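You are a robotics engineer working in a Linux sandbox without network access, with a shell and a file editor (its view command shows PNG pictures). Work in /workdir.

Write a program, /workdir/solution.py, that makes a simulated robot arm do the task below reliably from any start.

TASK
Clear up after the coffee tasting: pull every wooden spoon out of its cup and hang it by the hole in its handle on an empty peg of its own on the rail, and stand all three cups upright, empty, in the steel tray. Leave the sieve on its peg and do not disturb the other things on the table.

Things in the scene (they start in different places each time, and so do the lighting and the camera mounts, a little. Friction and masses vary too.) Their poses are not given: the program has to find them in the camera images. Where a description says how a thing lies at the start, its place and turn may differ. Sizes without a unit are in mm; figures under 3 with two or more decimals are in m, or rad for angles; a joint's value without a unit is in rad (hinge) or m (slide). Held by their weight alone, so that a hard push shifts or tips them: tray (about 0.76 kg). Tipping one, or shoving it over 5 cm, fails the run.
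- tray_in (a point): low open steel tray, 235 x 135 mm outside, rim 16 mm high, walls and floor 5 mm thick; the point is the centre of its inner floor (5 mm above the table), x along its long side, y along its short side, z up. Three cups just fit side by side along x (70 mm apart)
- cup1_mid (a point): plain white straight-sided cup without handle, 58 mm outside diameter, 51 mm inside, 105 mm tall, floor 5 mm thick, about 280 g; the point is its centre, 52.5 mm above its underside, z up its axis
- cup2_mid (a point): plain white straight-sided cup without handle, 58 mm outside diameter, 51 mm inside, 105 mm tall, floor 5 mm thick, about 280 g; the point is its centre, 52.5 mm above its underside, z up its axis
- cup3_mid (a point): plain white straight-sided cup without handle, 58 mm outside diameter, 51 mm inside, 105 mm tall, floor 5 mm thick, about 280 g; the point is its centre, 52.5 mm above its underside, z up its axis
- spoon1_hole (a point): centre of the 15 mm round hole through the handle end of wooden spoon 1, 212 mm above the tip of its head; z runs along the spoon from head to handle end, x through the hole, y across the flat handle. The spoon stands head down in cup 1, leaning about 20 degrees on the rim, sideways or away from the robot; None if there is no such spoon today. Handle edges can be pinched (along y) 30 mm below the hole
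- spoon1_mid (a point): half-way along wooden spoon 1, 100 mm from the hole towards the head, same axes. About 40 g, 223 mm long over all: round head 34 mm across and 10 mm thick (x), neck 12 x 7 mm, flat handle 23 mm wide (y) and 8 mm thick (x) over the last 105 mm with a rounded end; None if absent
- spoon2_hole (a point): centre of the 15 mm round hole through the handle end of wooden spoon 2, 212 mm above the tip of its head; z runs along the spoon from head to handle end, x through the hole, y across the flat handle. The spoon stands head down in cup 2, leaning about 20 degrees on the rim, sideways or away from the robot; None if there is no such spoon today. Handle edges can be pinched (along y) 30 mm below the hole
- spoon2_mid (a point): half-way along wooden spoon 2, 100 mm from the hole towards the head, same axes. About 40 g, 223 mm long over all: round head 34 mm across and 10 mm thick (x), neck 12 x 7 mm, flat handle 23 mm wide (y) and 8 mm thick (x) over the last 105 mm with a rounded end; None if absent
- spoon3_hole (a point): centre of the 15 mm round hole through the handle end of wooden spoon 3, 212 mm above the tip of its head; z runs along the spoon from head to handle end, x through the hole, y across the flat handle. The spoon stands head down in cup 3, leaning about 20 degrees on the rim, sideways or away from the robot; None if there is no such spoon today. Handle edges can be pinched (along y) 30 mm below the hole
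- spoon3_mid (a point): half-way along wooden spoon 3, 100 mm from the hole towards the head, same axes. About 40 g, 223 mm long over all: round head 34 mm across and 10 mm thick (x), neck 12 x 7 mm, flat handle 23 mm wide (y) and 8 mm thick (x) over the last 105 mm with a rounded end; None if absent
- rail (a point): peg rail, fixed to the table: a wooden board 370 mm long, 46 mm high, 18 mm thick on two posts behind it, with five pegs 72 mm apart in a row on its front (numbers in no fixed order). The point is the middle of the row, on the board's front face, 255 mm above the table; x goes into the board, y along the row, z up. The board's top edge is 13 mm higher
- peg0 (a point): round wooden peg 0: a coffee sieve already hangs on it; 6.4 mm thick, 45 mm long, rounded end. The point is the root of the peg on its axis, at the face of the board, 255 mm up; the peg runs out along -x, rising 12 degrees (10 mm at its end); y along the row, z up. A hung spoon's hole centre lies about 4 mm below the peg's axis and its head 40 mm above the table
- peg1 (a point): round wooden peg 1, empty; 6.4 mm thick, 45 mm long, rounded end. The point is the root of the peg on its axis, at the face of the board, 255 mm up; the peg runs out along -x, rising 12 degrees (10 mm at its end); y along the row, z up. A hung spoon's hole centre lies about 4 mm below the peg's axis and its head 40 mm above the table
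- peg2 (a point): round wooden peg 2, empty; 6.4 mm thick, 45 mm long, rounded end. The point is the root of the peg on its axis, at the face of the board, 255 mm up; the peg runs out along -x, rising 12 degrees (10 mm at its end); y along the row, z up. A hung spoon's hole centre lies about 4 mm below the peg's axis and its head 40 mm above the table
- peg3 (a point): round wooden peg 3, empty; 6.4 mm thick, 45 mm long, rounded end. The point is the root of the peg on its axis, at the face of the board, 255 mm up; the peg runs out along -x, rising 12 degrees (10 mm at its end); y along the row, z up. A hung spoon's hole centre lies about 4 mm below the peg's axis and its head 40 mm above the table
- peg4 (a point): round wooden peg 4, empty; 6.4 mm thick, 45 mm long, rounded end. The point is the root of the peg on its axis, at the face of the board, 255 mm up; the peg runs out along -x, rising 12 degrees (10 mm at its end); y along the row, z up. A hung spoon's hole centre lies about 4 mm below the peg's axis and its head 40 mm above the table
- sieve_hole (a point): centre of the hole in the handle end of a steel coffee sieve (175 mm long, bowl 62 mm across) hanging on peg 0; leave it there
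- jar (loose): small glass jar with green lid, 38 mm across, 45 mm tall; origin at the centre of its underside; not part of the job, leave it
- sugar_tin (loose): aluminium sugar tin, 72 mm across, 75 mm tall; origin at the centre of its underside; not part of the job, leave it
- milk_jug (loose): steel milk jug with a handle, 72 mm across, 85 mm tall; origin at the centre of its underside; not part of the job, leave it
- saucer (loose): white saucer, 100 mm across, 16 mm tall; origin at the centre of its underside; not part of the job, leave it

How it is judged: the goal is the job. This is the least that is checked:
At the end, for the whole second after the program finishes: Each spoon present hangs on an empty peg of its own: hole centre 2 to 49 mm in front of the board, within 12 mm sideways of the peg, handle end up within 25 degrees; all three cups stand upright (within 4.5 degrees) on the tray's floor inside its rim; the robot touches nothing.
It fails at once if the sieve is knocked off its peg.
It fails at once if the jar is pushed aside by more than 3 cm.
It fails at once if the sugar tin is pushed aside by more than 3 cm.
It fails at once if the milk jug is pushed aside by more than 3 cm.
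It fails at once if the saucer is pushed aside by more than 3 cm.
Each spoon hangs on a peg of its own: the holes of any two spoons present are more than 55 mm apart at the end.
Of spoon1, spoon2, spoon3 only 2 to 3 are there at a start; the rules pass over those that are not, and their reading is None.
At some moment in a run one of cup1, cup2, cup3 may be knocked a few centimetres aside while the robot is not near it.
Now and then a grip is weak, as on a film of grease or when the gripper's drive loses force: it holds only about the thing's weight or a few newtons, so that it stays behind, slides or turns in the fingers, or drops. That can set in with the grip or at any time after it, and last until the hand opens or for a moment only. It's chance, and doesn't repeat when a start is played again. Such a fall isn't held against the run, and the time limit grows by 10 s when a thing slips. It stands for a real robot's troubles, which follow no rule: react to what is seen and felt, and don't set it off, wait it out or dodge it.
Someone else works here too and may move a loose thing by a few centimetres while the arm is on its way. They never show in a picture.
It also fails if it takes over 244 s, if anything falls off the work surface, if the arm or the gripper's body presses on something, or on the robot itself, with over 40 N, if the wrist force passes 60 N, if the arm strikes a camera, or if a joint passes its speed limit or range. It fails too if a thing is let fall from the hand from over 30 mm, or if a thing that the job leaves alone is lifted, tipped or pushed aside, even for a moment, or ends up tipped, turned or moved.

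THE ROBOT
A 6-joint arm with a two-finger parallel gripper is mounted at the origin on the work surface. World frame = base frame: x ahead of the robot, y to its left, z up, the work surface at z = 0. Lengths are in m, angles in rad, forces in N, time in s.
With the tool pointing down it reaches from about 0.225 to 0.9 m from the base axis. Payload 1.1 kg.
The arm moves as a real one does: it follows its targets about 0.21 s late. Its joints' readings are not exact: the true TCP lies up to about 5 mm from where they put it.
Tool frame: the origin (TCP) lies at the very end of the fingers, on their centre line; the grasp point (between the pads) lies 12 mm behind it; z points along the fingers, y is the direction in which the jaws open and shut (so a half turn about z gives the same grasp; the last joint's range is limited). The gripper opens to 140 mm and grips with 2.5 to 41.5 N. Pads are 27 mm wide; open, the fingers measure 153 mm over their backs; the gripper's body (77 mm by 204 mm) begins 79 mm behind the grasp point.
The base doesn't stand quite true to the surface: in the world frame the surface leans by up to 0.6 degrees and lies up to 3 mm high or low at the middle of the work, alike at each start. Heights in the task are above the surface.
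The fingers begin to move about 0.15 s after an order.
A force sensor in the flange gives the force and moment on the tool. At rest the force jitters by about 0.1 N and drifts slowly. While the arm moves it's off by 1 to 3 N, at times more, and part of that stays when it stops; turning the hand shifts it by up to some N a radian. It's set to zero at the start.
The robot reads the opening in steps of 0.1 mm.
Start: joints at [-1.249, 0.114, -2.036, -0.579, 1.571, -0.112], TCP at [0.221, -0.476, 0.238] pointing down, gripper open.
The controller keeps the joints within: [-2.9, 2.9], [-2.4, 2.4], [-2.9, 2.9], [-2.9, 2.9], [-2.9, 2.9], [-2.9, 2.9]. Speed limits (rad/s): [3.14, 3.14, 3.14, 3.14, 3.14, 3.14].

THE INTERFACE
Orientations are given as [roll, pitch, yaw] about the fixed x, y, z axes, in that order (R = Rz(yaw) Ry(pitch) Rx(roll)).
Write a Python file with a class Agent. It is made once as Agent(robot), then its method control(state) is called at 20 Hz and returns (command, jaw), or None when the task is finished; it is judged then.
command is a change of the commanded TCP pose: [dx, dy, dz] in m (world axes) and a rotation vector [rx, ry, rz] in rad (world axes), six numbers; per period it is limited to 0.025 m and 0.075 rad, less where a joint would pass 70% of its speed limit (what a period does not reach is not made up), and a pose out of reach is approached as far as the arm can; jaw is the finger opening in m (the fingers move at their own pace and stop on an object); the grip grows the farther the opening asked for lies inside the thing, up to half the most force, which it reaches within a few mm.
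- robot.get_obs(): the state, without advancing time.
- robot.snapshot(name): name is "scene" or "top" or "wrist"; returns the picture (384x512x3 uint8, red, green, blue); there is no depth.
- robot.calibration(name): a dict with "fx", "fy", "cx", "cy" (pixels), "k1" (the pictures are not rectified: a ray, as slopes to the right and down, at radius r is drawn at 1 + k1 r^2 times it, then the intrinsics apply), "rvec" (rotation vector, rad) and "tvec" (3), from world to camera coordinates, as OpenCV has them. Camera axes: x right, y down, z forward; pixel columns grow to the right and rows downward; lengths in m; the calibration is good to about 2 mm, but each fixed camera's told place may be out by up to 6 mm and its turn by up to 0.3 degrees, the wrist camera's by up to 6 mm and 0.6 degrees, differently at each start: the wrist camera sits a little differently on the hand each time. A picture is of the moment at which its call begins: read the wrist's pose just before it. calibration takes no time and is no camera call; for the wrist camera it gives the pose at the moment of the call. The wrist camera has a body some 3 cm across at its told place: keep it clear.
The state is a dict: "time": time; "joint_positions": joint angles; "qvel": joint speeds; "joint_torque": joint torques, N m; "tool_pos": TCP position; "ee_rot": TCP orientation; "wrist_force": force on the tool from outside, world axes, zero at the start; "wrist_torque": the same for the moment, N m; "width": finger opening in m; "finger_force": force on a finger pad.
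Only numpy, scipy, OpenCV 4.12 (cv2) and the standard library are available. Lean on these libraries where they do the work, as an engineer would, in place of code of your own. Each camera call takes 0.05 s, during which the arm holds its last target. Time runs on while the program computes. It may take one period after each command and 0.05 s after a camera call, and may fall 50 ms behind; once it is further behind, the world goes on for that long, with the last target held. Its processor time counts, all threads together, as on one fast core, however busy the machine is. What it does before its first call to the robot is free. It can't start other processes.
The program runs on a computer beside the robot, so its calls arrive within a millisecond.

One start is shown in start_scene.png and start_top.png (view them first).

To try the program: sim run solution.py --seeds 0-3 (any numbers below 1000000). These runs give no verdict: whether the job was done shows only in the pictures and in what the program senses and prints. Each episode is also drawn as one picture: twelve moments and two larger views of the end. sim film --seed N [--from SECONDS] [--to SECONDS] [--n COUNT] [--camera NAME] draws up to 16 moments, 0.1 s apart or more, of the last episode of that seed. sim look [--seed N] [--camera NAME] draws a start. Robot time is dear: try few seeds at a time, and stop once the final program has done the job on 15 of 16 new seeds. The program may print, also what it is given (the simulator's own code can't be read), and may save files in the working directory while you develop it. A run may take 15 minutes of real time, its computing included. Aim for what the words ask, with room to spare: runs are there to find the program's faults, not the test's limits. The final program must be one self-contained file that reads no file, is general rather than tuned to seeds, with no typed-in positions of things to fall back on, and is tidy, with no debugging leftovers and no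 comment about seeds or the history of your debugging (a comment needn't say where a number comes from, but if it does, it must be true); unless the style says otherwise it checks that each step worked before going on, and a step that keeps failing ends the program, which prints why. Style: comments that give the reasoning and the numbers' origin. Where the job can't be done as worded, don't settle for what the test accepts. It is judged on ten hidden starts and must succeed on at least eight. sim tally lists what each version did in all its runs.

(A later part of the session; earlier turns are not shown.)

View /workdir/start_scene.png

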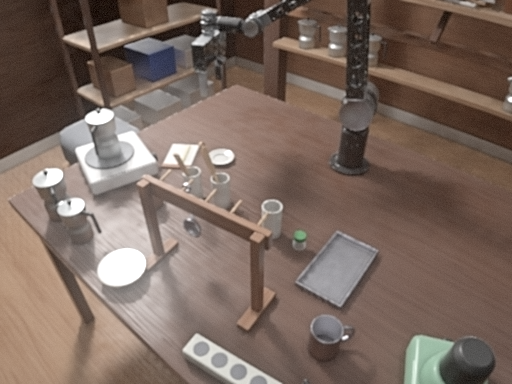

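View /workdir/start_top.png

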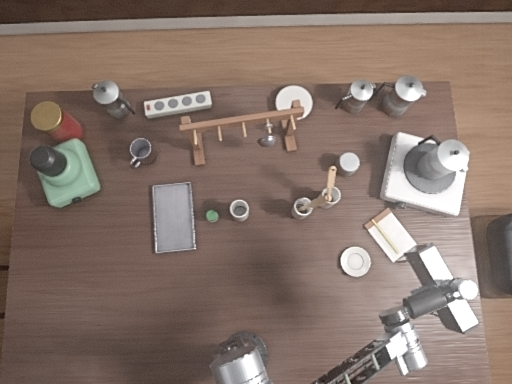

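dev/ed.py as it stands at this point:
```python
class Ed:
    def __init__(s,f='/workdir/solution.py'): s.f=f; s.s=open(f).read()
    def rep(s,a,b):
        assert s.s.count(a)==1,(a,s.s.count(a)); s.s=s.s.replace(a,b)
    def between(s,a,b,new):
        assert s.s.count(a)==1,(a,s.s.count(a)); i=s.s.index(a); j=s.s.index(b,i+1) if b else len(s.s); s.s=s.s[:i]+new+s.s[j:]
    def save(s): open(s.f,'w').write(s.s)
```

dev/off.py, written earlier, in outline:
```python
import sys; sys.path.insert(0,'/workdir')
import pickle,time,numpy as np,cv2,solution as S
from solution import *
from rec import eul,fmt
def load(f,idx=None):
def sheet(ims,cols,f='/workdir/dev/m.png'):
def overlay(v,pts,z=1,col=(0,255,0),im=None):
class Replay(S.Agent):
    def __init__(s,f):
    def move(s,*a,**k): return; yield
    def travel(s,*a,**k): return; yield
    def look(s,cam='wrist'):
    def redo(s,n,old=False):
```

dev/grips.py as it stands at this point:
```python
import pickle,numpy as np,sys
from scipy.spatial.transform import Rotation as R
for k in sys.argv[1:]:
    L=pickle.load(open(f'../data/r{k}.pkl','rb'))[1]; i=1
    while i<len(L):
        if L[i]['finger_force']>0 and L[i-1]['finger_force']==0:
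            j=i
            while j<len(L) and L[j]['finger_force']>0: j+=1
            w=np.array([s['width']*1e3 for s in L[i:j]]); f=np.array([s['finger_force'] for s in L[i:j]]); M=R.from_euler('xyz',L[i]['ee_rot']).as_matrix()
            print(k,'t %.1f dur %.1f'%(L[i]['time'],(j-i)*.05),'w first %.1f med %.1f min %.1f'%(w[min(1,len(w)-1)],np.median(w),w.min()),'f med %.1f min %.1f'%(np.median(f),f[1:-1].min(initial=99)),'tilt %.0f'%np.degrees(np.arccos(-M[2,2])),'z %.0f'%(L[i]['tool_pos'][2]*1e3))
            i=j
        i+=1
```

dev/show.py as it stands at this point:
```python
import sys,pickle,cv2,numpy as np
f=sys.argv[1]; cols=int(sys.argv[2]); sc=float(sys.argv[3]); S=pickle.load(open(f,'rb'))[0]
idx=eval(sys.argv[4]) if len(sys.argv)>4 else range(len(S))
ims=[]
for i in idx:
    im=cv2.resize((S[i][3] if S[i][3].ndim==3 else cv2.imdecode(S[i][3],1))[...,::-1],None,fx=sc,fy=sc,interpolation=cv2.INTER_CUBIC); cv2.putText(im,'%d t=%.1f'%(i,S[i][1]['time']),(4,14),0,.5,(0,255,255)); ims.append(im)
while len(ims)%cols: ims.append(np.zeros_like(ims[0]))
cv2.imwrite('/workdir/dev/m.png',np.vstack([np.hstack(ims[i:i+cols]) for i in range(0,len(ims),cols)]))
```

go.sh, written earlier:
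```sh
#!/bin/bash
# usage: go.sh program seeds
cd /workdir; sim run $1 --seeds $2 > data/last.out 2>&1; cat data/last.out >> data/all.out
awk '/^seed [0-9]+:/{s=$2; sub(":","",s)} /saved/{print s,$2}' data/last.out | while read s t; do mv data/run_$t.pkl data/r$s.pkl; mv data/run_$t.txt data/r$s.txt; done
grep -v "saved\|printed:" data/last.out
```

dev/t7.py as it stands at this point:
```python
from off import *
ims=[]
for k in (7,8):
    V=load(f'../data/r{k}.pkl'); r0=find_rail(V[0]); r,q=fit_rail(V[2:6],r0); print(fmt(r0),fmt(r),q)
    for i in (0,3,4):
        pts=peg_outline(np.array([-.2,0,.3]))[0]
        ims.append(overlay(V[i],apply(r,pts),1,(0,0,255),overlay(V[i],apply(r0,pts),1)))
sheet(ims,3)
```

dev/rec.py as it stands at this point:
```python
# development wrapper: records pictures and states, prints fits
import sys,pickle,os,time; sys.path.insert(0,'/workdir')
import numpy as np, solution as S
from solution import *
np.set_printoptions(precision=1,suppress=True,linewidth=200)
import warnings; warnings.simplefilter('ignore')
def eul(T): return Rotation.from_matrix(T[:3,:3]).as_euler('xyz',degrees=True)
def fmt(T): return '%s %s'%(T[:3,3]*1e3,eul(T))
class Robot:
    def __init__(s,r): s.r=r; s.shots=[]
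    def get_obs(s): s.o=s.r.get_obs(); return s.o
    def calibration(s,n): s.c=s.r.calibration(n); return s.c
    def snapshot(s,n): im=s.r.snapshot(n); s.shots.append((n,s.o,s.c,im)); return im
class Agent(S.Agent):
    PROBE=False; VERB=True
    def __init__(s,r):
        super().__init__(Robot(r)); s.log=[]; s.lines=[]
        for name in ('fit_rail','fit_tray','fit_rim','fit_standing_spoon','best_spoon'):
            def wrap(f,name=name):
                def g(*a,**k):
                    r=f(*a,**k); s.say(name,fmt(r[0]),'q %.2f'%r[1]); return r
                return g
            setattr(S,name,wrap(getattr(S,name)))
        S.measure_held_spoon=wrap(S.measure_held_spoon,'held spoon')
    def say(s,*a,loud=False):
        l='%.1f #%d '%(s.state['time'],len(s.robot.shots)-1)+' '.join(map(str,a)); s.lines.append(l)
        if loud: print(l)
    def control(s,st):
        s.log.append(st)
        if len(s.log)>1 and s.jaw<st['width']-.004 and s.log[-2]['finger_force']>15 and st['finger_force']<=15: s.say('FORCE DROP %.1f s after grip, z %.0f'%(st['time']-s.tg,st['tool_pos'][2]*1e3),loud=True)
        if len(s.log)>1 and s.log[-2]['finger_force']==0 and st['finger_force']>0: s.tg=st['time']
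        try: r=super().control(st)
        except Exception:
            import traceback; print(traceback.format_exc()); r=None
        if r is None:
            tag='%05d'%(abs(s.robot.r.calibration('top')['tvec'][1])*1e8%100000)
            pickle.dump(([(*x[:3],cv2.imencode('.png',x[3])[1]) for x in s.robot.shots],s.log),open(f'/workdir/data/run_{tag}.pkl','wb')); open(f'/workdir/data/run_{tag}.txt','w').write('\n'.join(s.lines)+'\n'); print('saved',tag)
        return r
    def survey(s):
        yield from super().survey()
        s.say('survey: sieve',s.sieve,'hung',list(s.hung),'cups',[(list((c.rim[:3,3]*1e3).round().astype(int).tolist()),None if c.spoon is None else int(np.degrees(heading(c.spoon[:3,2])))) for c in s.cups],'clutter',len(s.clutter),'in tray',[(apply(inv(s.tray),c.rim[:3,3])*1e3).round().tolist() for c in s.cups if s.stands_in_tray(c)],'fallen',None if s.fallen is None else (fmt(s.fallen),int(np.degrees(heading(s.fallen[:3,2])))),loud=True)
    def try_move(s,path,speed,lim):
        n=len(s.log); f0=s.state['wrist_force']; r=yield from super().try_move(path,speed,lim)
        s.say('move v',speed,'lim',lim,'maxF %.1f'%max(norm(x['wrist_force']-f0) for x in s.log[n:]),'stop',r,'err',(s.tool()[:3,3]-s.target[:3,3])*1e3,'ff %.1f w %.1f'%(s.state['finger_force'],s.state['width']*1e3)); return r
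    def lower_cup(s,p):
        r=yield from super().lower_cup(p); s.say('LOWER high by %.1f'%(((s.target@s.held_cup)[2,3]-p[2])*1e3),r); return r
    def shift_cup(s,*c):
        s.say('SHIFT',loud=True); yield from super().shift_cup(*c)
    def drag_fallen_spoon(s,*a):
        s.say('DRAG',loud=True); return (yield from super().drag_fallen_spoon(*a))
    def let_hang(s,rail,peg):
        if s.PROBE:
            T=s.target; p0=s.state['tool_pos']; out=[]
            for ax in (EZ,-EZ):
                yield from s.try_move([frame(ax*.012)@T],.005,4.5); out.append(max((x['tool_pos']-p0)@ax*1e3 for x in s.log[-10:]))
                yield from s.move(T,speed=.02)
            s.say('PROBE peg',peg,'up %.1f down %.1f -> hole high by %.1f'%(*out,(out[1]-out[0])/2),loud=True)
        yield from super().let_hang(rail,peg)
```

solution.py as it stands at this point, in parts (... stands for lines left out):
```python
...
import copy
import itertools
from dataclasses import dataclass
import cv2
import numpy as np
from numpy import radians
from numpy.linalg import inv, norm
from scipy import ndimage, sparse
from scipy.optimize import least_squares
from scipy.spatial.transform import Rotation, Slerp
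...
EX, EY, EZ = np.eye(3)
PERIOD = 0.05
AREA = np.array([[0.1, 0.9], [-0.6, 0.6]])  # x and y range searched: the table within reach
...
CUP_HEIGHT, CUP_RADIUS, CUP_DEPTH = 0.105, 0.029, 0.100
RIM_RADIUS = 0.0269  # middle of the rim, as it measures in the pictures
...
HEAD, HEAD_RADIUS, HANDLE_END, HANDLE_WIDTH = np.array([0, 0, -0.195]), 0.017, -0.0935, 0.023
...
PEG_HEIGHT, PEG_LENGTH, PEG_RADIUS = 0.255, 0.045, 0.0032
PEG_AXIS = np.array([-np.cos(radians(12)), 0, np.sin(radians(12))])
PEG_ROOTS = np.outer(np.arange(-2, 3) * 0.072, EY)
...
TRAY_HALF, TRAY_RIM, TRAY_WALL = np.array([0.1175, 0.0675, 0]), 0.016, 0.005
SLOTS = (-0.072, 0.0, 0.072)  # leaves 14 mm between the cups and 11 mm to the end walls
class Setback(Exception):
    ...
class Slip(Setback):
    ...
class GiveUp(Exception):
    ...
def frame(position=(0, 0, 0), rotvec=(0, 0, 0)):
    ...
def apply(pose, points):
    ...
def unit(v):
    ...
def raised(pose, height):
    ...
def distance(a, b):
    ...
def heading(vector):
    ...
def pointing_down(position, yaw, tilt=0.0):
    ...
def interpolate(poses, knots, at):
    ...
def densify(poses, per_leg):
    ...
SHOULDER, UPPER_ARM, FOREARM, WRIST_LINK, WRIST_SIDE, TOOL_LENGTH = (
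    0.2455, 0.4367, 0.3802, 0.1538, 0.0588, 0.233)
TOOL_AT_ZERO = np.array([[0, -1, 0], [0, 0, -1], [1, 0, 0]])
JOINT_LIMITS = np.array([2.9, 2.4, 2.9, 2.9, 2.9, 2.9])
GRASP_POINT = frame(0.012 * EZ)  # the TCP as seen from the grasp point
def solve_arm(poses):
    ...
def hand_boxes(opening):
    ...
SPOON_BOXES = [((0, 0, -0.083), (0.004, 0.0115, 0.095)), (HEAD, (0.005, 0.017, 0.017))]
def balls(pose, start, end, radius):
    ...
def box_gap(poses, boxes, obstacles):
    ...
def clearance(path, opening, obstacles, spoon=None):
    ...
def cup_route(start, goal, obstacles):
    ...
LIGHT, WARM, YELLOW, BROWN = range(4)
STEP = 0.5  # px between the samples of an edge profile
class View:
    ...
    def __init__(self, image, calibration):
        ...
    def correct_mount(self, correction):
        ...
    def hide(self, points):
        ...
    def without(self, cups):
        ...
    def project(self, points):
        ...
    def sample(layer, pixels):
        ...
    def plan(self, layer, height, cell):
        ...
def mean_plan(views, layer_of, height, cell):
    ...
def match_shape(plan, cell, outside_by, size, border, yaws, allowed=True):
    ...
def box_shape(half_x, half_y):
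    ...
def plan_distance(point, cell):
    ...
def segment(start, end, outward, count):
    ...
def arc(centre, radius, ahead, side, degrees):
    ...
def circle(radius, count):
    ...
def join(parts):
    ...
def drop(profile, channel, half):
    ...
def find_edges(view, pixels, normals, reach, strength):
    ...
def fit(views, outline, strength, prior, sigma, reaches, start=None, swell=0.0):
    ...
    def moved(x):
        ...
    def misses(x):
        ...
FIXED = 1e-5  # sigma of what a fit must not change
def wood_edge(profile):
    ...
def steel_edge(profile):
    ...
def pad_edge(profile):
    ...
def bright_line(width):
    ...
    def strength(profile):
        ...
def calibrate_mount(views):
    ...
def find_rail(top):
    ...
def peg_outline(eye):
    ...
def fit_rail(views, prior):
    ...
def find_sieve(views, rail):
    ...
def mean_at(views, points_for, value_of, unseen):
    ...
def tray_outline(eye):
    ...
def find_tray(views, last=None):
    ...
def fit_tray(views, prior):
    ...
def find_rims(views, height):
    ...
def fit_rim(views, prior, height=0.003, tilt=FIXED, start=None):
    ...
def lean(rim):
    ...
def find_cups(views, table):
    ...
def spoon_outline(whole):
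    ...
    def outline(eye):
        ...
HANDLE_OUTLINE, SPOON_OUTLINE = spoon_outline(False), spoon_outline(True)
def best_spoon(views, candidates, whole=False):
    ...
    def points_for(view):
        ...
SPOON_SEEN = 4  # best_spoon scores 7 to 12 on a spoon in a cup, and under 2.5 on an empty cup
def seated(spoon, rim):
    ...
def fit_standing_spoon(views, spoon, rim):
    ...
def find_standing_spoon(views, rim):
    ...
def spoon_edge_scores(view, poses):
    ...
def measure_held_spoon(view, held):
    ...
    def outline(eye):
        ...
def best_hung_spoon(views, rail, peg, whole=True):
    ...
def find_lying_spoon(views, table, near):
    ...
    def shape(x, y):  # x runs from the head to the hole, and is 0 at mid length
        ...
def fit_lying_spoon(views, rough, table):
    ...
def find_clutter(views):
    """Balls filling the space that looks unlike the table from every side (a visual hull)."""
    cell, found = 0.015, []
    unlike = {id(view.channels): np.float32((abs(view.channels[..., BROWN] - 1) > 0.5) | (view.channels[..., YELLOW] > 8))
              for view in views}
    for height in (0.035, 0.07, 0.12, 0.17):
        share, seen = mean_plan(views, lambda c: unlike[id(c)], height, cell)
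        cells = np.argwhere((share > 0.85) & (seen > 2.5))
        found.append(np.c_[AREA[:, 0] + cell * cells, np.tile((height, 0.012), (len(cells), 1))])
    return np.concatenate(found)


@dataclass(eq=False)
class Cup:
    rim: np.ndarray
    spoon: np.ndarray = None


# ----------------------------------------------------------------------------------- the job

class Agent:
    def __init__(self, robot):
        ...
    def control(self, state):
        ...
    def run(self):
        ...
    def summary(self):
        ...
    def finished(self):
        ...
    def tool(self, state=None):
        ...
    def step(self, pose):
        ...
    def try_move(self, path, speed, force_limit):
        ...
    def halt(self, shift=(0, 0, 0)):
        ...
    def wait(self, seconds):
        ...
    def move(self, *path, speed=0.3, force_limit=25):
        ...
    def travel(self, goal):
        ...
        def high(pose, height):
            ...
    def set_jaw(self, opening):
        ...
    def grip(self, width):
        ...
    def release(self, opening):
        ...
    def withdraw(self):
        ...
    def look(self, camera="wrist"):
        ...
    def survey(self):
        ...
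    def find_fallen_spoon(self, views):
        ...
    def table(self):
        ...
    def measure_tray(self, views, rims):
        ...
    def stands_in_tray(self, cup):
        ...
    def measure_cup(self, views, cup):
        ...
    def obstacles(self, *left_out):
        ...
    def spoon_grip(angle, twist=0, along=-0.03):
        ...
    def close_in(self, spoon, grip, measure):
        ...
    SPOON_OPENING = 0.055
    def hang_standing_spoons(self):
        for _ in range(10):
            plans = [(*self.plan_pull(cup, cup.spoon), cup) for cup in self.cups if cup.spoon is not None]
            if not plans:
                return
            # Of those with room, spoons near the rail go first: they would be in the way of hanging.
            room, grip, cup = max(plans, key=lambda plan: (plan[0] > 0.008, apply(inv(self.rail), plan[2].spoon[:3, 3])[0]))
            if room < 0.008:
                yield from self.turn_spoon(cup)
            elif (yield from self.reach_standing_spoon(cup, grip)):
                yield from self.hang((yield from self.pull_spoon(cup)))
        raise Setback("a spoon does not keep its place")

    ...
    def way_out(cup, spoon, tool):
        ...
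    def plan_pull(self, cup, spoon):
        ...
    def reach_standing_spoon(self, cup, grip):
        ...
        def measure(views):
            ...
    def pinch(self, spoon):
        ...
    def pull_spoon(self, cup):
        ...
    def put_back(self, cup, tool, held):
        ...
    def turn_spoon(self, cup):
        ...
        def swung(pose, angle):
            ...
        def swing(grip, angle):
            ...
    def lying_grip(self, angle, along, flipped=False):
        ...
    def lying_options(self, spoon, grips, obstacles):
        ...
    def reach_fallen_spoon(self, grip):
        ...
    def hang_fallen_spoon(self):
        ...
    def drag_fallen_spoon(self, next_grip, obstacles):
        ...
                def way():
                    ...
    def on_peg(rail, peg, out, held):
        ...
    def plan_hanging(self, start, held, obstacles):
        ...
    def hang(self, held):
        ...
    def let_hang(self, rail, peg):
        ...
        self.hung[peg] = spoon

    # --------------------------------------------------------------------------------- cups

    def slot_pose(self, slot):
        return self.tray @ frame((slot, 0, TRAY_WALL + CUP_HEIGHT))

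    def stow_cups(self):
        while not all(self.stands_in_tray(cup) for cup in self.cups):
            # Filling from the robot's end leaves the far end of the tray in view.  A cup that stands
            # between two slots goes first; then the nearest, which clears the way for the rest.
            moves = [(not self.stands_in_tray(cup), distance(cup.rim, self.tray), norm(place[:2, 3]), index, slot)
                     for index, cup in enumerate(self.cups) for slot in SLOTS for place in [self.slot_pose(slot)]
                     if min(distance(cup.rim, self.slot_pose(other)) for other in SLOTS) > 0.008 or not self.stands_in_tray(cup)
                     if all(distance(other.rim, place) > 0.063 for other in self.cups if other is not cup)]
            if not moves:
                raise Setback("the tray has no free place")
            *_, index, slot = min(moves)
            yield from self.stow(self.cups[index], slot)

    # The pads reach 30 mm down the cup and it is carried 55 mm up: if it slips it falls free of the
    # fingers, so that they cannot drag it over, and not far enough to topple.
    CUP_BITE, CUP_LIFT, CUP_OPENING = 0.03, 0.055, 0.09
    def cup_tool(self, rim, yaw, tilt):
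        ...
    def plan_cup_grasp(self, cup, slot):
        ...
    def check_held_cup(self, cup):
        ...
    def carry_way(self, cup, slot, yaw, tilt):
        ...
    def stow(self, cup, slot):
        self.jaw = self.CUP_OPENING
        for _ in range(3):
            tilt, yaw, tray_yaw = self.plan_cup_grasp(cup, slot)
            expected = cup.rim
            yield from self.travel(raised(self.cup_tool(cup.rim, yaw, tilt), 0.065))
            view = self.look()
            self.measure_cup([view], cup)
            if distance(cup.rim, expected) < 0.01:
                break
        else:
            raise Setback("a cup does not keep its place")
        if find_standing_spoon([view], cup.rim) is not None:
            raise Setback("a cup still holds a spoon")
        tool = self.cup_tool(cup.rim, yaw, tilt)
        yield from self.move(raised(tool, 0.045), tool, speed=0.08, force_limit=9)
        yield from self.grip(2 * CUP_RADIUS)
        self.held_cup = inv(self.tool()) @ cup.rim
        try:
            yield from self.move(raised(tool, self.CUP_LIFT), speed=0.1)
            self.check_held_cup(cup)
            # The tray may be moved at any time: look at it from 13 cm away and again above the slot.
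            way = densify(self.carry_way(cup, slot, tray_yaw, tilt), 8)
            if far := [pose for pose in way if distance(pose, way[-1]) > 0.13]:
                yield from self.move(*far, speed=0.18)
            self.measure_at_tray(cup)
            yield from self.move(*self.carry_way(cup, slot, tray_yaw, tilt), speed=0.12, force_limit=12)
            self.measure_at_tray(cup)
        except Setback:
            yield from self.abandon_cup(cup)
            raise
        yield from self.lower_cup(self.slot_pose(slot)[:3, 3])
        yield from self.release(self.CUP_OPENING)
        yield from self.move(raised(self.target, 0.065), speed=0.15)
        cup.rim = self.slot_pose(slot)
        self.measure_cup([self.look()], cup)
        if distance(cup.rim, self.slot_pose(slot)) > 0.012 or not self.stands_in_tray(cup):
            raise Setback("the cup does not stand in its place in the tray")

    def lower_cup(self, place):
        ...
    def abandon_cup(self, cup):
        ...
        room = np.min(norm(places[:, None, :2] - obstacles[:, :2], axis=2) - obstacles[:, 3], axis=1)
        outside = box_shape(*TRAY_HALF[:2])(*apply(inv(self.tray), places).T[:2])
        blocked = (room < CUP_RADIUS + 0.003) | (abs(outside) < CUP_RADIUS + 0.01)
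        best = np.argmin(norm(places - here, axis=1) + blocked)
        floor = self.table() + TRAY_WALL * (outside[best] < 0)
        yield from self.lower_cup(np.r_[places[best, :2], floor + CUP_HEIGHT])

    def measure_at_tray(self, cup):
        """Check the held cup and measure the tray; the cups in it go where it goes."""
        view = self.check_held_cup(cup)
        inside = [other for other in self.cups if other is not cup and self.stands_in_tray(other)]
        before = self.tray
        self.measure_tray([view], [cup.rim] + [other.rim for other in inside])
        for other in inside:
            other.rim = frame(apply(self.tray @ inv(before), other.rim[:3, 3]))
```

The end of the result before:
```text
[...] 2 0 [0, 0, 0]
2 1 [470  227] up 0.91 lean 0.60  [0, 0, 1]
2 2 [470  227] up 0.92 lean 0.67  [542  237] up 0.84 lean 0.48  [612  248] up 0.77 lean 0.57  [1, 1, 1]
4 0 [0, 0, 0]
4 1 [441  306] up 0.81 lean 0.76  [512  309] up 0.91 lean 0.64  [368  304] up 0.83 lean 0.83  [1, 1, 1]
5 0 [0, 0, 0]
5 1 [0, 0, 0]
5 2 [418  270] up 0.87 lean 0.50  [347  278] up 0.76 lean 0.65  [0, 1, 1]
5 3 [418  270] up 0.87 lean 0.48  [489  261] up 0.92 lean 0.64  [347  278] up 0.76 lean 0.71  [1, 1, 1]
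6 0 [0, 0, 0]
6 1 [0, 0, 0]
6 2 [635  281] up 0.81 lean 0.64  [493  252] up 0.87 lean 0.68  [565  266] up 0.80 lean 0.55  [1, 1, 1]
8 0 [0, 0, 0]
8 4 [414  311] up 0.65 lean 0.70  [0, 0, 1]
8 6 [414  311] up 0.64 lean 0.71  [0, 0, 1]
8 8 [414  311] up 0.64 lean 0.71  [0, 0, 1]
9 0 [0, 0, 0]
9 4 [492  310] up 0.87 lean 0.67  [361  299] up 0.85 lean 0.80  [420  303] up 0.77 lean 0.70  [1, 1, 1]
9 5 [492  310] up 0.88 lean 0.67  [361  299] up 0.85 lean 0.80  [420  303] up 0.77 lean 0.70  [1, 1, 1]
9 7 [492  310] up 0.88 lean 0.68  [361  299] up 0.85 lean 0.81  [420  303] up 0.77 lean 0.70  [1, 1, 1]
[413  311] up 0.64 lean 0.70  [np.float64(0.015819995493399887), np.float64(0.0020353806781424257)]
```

```bash
cd /workdir && python3 - <<'E'
import sys,re; sys.path.insert(0,'dev')
from ed import Ed
e=Ed()
e.between("    def stow_cups(","    def plan_stowing",'''    def stow_cups(self):
        for _ in range(6):
            if not self.cups_to_stow():
                return
            move = self.plan_stowing()
            if move is None:
                raise Setback("there is no room to put a cup in the tray")
            yield from self.stow(*move)

''')
e.rep('''        # A cup that stands in the tray between two slots goes first; then the nearest, which clears
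        # the way for the rest.  Filling from the robot's end leaves the far end of the tray in view.
''','''        # The nearest cup clears the way for the rest; one that is off its slot is put right only if it
        # takes up the last place.  Filling from the robot's end leaves the far end of the tray in view.
''')
e.rep("itertools.product(astray + waiting,","itertools.product(waiting + astray,")
e.rep("for inward in (0, 0.07, 0.12):  # by 5 and 9 mm from an end","for inward in (0, 0.06, 0.1):  # by 4 and 7 mm from an end")
e.save()
E
cd dev; cat > t12.py <<'E'
from off import *
for k in (0,2,4,5,6,8,9):
    a=Replay(f'../data/r{k}.pkl'); old=k not in (0,8,9)
    for n in sorted({0,min(1,len(a.tops)-1),len(a.tops)-1}):
        a.redo(n,old); v=a.V[a.tops[n]]; t=time.time(); R=[fit_rim([v],r,FIXED) for r in find_rims([v],a.table()+CUP_HEIGHT+.002)[:6]]; t=time.time()-t
        print(k,n,'%.2fs'%t,*['%.0fmm q%.2f |'%(min(norm((r-c.rim)[:2,3]) for c in a.cups)*1e3,q) for r,q in R])
E
python3 t12.py
```

```text
0 0 0.38s 5mm q1.00 | 3mm q0.91 | 5mm q0.93 | 393mm q0.43 | 220mm q0.39 |
0 1 0.43s 5mm q0.92 | 299mm q0.74 | 114mm q0.44 | 347mm q0.51 | 95mm q0.55 | 393mm q0.43 |
0 4 0.41s 9mm q0.95 | 8mm q0.95 | 7mm q0.86 | 259mm q0.40 | 213mm q0.43 | 544mm q0.47 |
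2 0 0.43s 6mm q1.00 | 5mm q0.90 | 6mm q0.83 | 387mm q0.41 | 433mm q0.50 | 463mm q0.42 |
2 1 0.43s 6mm q1.00 | 5mm q1.00 | 294mm q0.50 | 245mm q0.55 | 205mm q0.53 | 273mm q0.50 |
2 2 0.46s 8mm q0.92 | 9mm q0.90 | 153mm q0.50 | 634mm q0.52 | 8mm q0.87 | 698mm q0.56 |
4 0 0.35s 3mm q1.00 | 4mm q0.93 | 4mm q0.94 | 483mm q0.43 |
4 1 0.39s 4mm q0.91 | 4mm q0.90 | 3mm q0.92 | 309mm q0.44 | 747mm q0.51 |
5 0 0.41s 2mm q0.84 | 2mm q0.78 | 2mm q0.67 | 445mm q0.33 | 292mm q0.43 | 395mm q0.39 |
5 1 0.45s 2mm q1.00 | 1mm q0.84 | 1mm q0.85 | 292mm q0.43 | 355mm q0.60 | 415mm q0.46 |
5 3 0.34s 2mm q0.92 | 3mm q0.88 | 3mm q0.80 | 335mm q0.37 |
6 0 0.41s 3mm q0.83 | 4mm q0.87 | 3mm q0.84 | 425mm q0.42 | 230mm q0.42 | 400mm q0.45 |
6 1 0.43s 3mm q0.84 | 4mm q0.89 | 2mm q0.75 | 387mm q0.42 | 237mm q0.45 |
6 2 0.38s 4mm q0.99 | 4mm q0.96 | 5mm q0.86 | 187mm q0.43 | 107mm q0.45 |
8 0 0.47s 3mm q0.91 | 2mm q0.90 | 3mm q0.92 | 422mm q0.45 | 447mm q0.44 | 270mm q0.44 |
8 1 0.48s 59mm q0.91 | 3mm q0.91 | 102mm q0.49 | 422mm q0.46 | 447mm q0.44 | 270mm q0.46 |
8 8 0.44s 3mm q0.89 | 3mm q0.78 | 325mm q0.48 | 2mm q0.60 | 268mm q0.44 | 411mm q0.44 |
9 0 0.40s 7mm q0.93 | 8mm q0.91 | 8mm q0.90 | 446mm q0.47 | 362mm q0.37 | 271mm q0.62 |
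9 1 0.46s 7mm q0.93 | 8mm q0.92 | 7mm q0.56 | 99mm q0.46 | 218mm q0.37 | 267mm q0.51 |
9 7 0.46s 9mm q0.89 | 10mm q0.91 | 8mm q0.87 | 218mm q0.46 | 526mm q0.60 | 337mm q0.44 |
```

```bash
cd /workdir && python3 - <<'E'
import sys,re; sys.path.insert(0,'dev')
from ed import Ed
e=Ed()
e.rep('''    def measure_lean(self''','''    def follow_cups(self, view, cups):
        """Catch up with any of these cups that has been knocked; one that is hidden keeps its place."""
        tolerance = 0.015 if view.hand is None else 0.007  # the fixed cameras may be 1 cm out
        rims = find_rims([view], self.table() + CUP_HEIGHT + 0.002)
        strays = [rim for rim in rims if all(distance(rim, cup.rim) > tolerance for cup in cups)]
        for cup in cups:
            if all(distance(rim, cup.rim) > tolerance for rim in rims):
                for rim in sorted(strays, key=lambda rim: distance(rim, cup.rim)):
                    if (distance(rim, cup.rim) < 0.09 and cup is min(cups, key=lambda other: distance(rim, other.rim))
                            and fit_rim([view], rim, FIXED)[1] > 0.75):
                        cup.move(frame((rim - cup.rim)[:3, 3] * (1, 1, 0)))
                        break

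    def measure_lean(self''')
e.rep('''    spoon: np.ndarray = None
''','''    spoon: np.ndarray = None

    def move(self, shift):
        self.rim, self.spoon = shift @ self.rim, None if self.spoon is None else shift @ self.spoon
''')
e.rep("        cup.rim, cup.spoon = shift @ cup.rim, shift @ cup.spoon\n","        cup.move(shift)\n")
e.rep('''        for _ in range(10):
            # Spoons near''','''        for _ in range(10):
            self.follow_cups(self.look("top"), self.cups)
            # Spoons near''')
e.rep('''        room, peg, way = self.plan_hanging(self.target, held)
''','''        self.follow_cups(self.look("top"), self.cups)
        room, peg, way = self.plan_hanging(self.target, held)
''')
e.rep('''                return
            move = self.plan_stowing()
''','''                return
            self.follow_cups(self.look("top"), self.cups)
            move = self.plan_stowing()
''')
e.between("    def measure_at_tray(",None,'''    def measure_at_tray(self, cup, slot):
        """Check the held cup, measure the tray and the cups in it, and check that the slot is still free."""
        view = self.check_held_cup(cup)
        others = [other for other in self.cups if other is not cup]
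        inside, before = [other for other in others if self.stands_in_tray(other)], self.tray
        self.measure_tray([view], [cup.rim] + [other.rim for other in inside])
        for other in inside:
            other.rim = frame(apply(self.tray @ inv(before), other.rim[:3, 3]))
        self.follow_cups(view.without([cup.rim]), others)
        if not self.is_free(slot, cup):
            raise Setback("another cup has got into the place in the tray")
''')
e.s=e.s.replace("self.measure_at_tray(cup)","self.measure_at_tray(cup, slot)")
e.rep('''            if (all(distance(other.rim, self.slot_pose(slot)) > 0.063 for other in self.cups if other is not cup)
                    and self.plan_cup_grasp(cup, slot)[0] > 0.002):
''','''            if self.is_free(slot, cup) and self.plan_cup_grasp(cup, slot)[0] > 0.002:
''')
e.rep('''    def cups_to_stow(self):''','''    def is_free(self, slot, cup):
        return all(distance(other.rim, self.slot_pose(slot)) > 2 * CUP_RADIUS + 0.004
                   for other in self.cups if other is not cup)

    def cups_to_stow(self):''')
e.rep('''            self.check_held_cup(cup)
            # The tray''','''            view = self.check_held_cup(cup)
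            self.follow_cups(view.without([cup.rim]), [other for other in self.cups if other is not cup])
            # The tray''')
e.save()
e=Ed('dev/rec.py')
e.rep("    def lower_cup(s,p):","""    def follow_cups(s,v,cups):
        b=[c.rim for c in cups]; super().follow_cups(v,cups)
        for c,r in zip(cups,b):
            if c.rim is not r: s.say('FOLLOW',r[:2,3]*1e3,'->',c.rim[:2,3]*1e3,'top' if v.hand is None else 'wrist',loud=True)
    def lower_cup(s,p):""")
e.save()
E
dev/go.sh dev/rec.py 8,10,11,12; grep -h LOWER data/r{8,10,11,12}.txt
```

```text
seed 8: ran (104.37 s, 5.17 s of it while the program computed)
  peaks (forces smoothed over 0.04 s; joint_speed as a share of its limit): {'wrist_N': 9.81, 'joint_speed': 0.54}; upsets: ['cup3 knocked at 14.0 s', 'tray was moved 16 mm at 57.8 s']
    5.4 #5 survey: sieve 0 hung [] cups [([446, -185, 102], 84), ([403, -288, 101], 45), ([453, 33, 103], 74)] clutter 1090 in tray [] fallen None
    20.7 #16 FOLLOW [ 403.4 -287.6] -> [ 408. -232.] top
    102.4 #60 survey: sieve 0 hung [1, 2, 3] cups [([484, 301, 107], None), ([554, 289, 106], None), ([411, 312, 105], None)] clutter 1094 in tray [[1.0, -0.0, 109.0], [73.0, -1.0, 108.0], [-73.0, -1.0, 107.0]] fallen None
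    Done after 102 s: 3 of 3 spoons hang, 3 cups stand, 3 of them in the tray.
seed 10: ran (86.13 s, 5.53 s of it while the program computed)
  peaks (forces smoothed over 0.04 s; joint_speed as a share of its limit): {'wrist_N': 10.56, 'joint_speed': 0.4}; upsets: ['cup2 knocked at 14.6 s']
    5.4 #5 survey: sieve 2 hung [] cups [([490, -172, 102], None), ([466, -66, 102], -49), ([387, -362, 104], -6)] clutter 1121 in tray [] fallen None
    26.1 #21 FOLLOW [ 489.8 -171.8] -> [ 530. -176.] top
    84.2 #50 survey: sieve 2 hung [1, 3] cups [([430, 269, 105], None), ([501, 273, 107], None), ([573, 275, 107], None)] clutter 1119 in tray [[-71.0, -0.0, 106.0], [-0.0, 0.0, 108.0], [71.0, -0.0, 108.0]] fallen None
    Done after 84 s: 2 of 2 spoons hang, 3 cups stand, 3 of them in the tray.
seed 11: ran (119.9 s, 7.2 s of it while the program computed)
  peaks (forces smoothed over 0.04 s; joint_speed as a share of its limit): {'wrist_N': 7.56, 'joint_speed': 0.54}; upsets: ['cup3 knocked at 20.9 s']
    5.5 #5 survey: sieve 1 hung [] cups [([438, -392, 103], None), ([501, -56, 103], 31), ([504, -170, 102], -46)] clutter 1288 in tray [] fallen None
    23.3 #12 FOLLOW [500.8 -55.7] -> [530. -42.] top
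    23.3 #12 SHIFT
    62.0 #30 SHIFT
    88.3 #44 FORCE DROP 0.7 s after grip, z 107
    88 s: the thing slipped out of the fingers
    95.3 #50 survey: sieve 1 hung [2, 3] cups [([461, -173, 103], None), ([462, 287, 106], None), ([533, 297, 106], None)] clutter 1294 in tray [[-72.0, -1.0, 106.0], [-0.0, -2.0, 106.0]] fallen None
    118.0 #63 survey: sieve 1 hung [2, 3] cups [([462, 286, 106], None), ([604, 309, 105], None), ([533, 297, 106], None)] clutter 1284 in tray [[-71.0, -1.0, 106.0], [72.0, -2.0, 105.0], [1.0, -2.0, 106.0]] fallen None
    Done after 118 s: 2 of 2 spoons hang, 3 cups stand, 3 of them in the tray.
seed 12: ran (127.91 s, 6.71 s of it while the program computed)
  peaks (forces smoothed over 0.04 s; joint_speed as a share of its limit): {'wrist_N': 10.33, 'joint_speed': 0.54}; upsets: ['cup1 knocked at 13.6 s']
    5.5 #5 survey: sieve 0 hung [] cups [([480, -325, 101], 15), ([414, -145, 102], -52), ([430, 45, 104], -54)] clutter 1149 in tray [] fallen None
    44 s: the cup slides in the fingers
    50.6 #37 survey: sieve 0 hung [1, 2] cups [([414, -145, 103], None), ([480, -325, 101], 14), ([490, 50, 103], None)] clutter 1160 in tray [] fallen None
    79.4 #50 SHIFT
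    126.0 #74 survey: sieve 0 hung [1, 2, 3] cups [([385, 269, 109], None), ([528, 249, 108], None), ([457, 259, 109], None)] clutter 1164 in tray [[-71.0, 0.0, 108.0], [72.0, 1.0, 107.0], [1.0, 1.0, 108.0]] fallen None
    Done after 126 s: 3 of 3 spoons hang, 3 cups stand, 3 of them in the tray.
seed 8 drawn, picture: /workdir/pics/film_41_8.png
seed 10 drawn, picture: /workdir/pics/film_41_10.png
seed 11 drawn, picture: /workdir/pics/film_41_11.png
seed 12 drawn, picture: /workdir/pics/film_41_12.png
4 run
62.0 #41 LOWER high by -1.4 True
77.8 #47 LOWER high by -2.2 True
95.8 #53 LOWER high by -0.9 True
46.2 #31 LOWER high by -0.6 True
61.3 #37 LOWER high by -1.2 True
77.5 #43 LOWER high by -1.0 True
21.7 #10 LOWER high by -1.6 True
60.5 #28 LOWER high by -1.2 True
111.2 #56 LOWER high by -2.1 True
43.7 #31 LOWER high by 2.0 True
62.5 #42 LOWER high by -3.5 True
77.8 #48 LOWER high by -4.2 True
119.3 #67 LOWER high by -7.0 True
```

```bash
cd /workdir; awk '$1>36 && $1<45' data/r12.txt | cut -c1-120; awk '$1>105 && $1<122' data/r12.txt | cut -c1-120;  python3 dev/grips.py 2>/dev/null; cd dev; python3 grips.py 12 11; python3 show.py ../data/r12.pkl 3 1 "[28,29,30,31,50,51,65,66,67]"
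```

View /workdir/dev/m.png

```text
36.7 #27 move v 0.12 lim 25 maxF 2.1 stop None err [ 1.4 -0.8  0.1] ff 0.0 w 44.9
36.7 #28 best_spoon [655.   66.1 249.5] [ 0.1 -0.  -5.4] q 9.64
36.7 #29 fit_rim [484.6 133.8 103.7] [ 0.  0. -0.] q 0.49
38.3 #29 move v 0.4 lim 25 maxF 2.5 stop None err [ 0.2 -0.4  0.8] ff 0.0 w 90.0
38.3 #30 fit_rim [488.5  52.2 102.9] [-0. -0.  0.] q 0.97
38.3 #30 best_spoon [435.4  82.8 201.2] [ -0.  22. 150.] q 0.60
39.6 #30 move v 0.08 lim 9 maxF 1.3 stop None err [ 0.4 -0.8  1.5] ff 0.0 w 90.0
41.1 #30 move v 0.1 lim 25 maxF 7.3 stop None err [-0.2 -0.8 -0.4] ff 20.7 w 56.4
41.1 #31 fit_rim [490.   50.2 156.8] [-0.   0.1 -0. ] q 0.43
41.1 #31 fit_rim [489.2  50.5 143.3] [-0.   0.1 -0. ] q 0.88
41.1 #31 fit_rim [489.2  50.5 143.3] [-0.   0.1 -0. ] q 0.87
42.1 #31 move v 0.07 lim 9 maxF 1.6 stop None err [ 0.3 -0.7  1.4] ff 20.7 w 56.4
43.7 #31 move v 0.015 lim 6 maxF 13.9 stop [-2.4 -0.4 10.2] err [-0.3 -0.7 -0.6] ff 20.7 w 56.4
43.7 #31 LOWER high by 2.0 True
105.6 #60 move v 0.12 lim 25 maxF 1.6 stop None err [ 1.4 -0.7  0.1] ff 0.0 w 44.9
105.6 #61 best_spoon [664.8 137.  249.6] [-0.2  0.  -5.4] q 9.68
107.8 #63 move v 0.4 lim 25 maxF 2.3 stop None err [0.7 1.2 1.2] ff 0.0 w 90.0
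107.8 #64 fit_rim [ 410.2 -328.   101.1] [0. 0. 0.] q 1.00
107.8 #64 best_spoon [ 429.1 -386.3  199.4] [ -0.  22. -72.] q 0.69
109.1 #64 move v 0.08 lim 9 maxF 1.0 stop None err [ 0.3 -0.8  1.6] ff 0.0 w 90.0
110.6 #64 move v 0.1 lim 25 maxF 5.3 stop None err [ 0.  -0.7 -0.3] ff 20.7 w 57.5
110.6 #65 fit_rim [ 410.  -329.6  155.2] [ 0.   0.1 -0. ] q 0.91
110.6 #65 fit_rim [ 410.  -329.6  155.2] [ 0.   0.1 -0. ] q 0.91
110.6 #65 fit_rim [ 410.  -329.4  154.1] [ 0.   0.1 -0. ] q 0.85
114.3 #65 move v 0.18 lim 25 maxF 2.3 stop None err [ 0.3 -1.7  0.9] ff 20.7 w 57.5
114.3 #66 fit_rim [500.4 113.2 157.9] [ 0.  0. -2.] q 0.93
114.3 #66 fit_rim [500.4 113.2 157.9] [ 0.  0. -2.] q 0.92
114.3 #66 fit_rim [499.6 113.3 143.6] [ 0.  0. -2.] q 0.42
114.3 #66 fit_tray [456.3 256.8   1.9] [-0.   0.  -8.2] q 0.99
114.3 #66 fit_tray [456.  256.3   1.9] [-0.  0. -8.] q 0.97
116.5 #66 move v 0.12 lim 12 maxF 1.6 stop None err [ 1.1 -1.4  0.7] ff 20.7 w 57.5
116.5 #67 fit_rim [528.  245.2 155.9] [ 0.   0.  -2.5] q 0.64
116.5 #67 fit_rim [528.3 246.3 146.1] [ 0.   0.  -2.5] q 0.22
116.5 #67 fit_rim [531.4 244.  140.9] [ 0.   0.  -2.5] q 0.26
116.5 #67 fit_tray [457.3 257.7   1.9] [-0.   0.  -8.1] q 0.97
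116.5 #67 fit_tray [459.2 257.8   1.9] [-0.   0.  -8.3] q 0.93
117.5 #67 move v 0.07 lim 9 maxF 0.9 stop None err [ 0.3 -0.7  1.5] ff 20.7 w 57.5
119.3 #67 move v 0.015 lim 6 maxF 1.9 stop None err [ 0.4 -0.7  1.3] ff 20.7 w 57.5
119.3 #67 LOWER high by -7.0 True
120.9 #67 move v 0.15 lim 25 maxF 1.7 stop None err [-0.  -0.9 -0.6] ff 0.0 w 90.0
120.9 #68 fit_rim [528.9 248.1 105.6] [ 0.  0. -0.] q 0.92
120.9 #68 fit_tray [457.4 258.1   1.9] [-0.   0.  -8.4] q 0.98
120.9 #68 fit_tray [472.7 255.8   1.9] [-0.   0.  -8.4] q 0.62
12 t 11.2 dur 7.6 w first 23.0 med 23.0 min 23.0 f med 20.7 min 20.7 tilt 33 z 164
12 t 27.6 dur 7.6 w first 22.9 med 22.9 min 22.9 f med 20.7 min 20.7 tilt 35 z 167
12 t 40.0 dur 3.9 w first 57.7 med 56.4 min 56.4 f med 20.7 min 19.3 tilt 12 z 74
12 t 54.6 dur 7.2 w first 58.5 med 58.5 min 58.5 f med 20.7 min 20.7 tilt 12 z 74
12 t 68.7 dur 8.5 w first 57.2 med 57.2 min 57.2 f med 20.7 min 20.7 tilt 12 z 73
12 t 85.0 dur 3.1 w first 56.9 med 56.9 min 56.9 f med 20.7 min 20.7 tilt 50 z 54
12 t 95.6 dur 8.5 w first 22.9 med 22.9 min 22.9 f med 20.7 min 20.7 tilt 33 z 163
12 t 109.5 dur 9.0 w first 57.5 med 57.5 min 57.5 f med 20.7 min 20.7 tilt 12 z 72
11 t 10.9 dur 10.0 w first 58.5 med 58.5 min 58.5 f med 20.7 min 20.7 tilt 12 z 73
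11 t 28.0 dur 3.1 w first 58.5 med 58.5 min 58.5 f med 20.7 min 20.7 tilt 38 z 55
11 t 37.4 dur 7.4 w first 23.2 med 23.0 min 23.0 f med 20.7 min 20.7 tilt 41 z 165
11 t 49.9 dur 10.0 w first 58.0 med 58.0 min 58.0 f med 20.7 min 20.7 tilt 12 z 75
11 t 66.5 dur 2.6 w first 58.3 med 58.3 min 58.3 f med 20.7 min 20.7 tilt 38 z 54
11 t 74.9 dur 7.8 w first 22.9 med 22.9 min 22.9 f med 20.6 min 20.6 tilt 34 z 166
11 t 87.6 dur 0.7 w first 58.5 med 56.4 min 55.6 f med 20.7 min 20.3 tilt 24 z 75
11 t 99.5 dur 10.8 w first 56.4 med 56.4 min 56.4 f med 20.7 min 20.7 tilt 12 z 74
```

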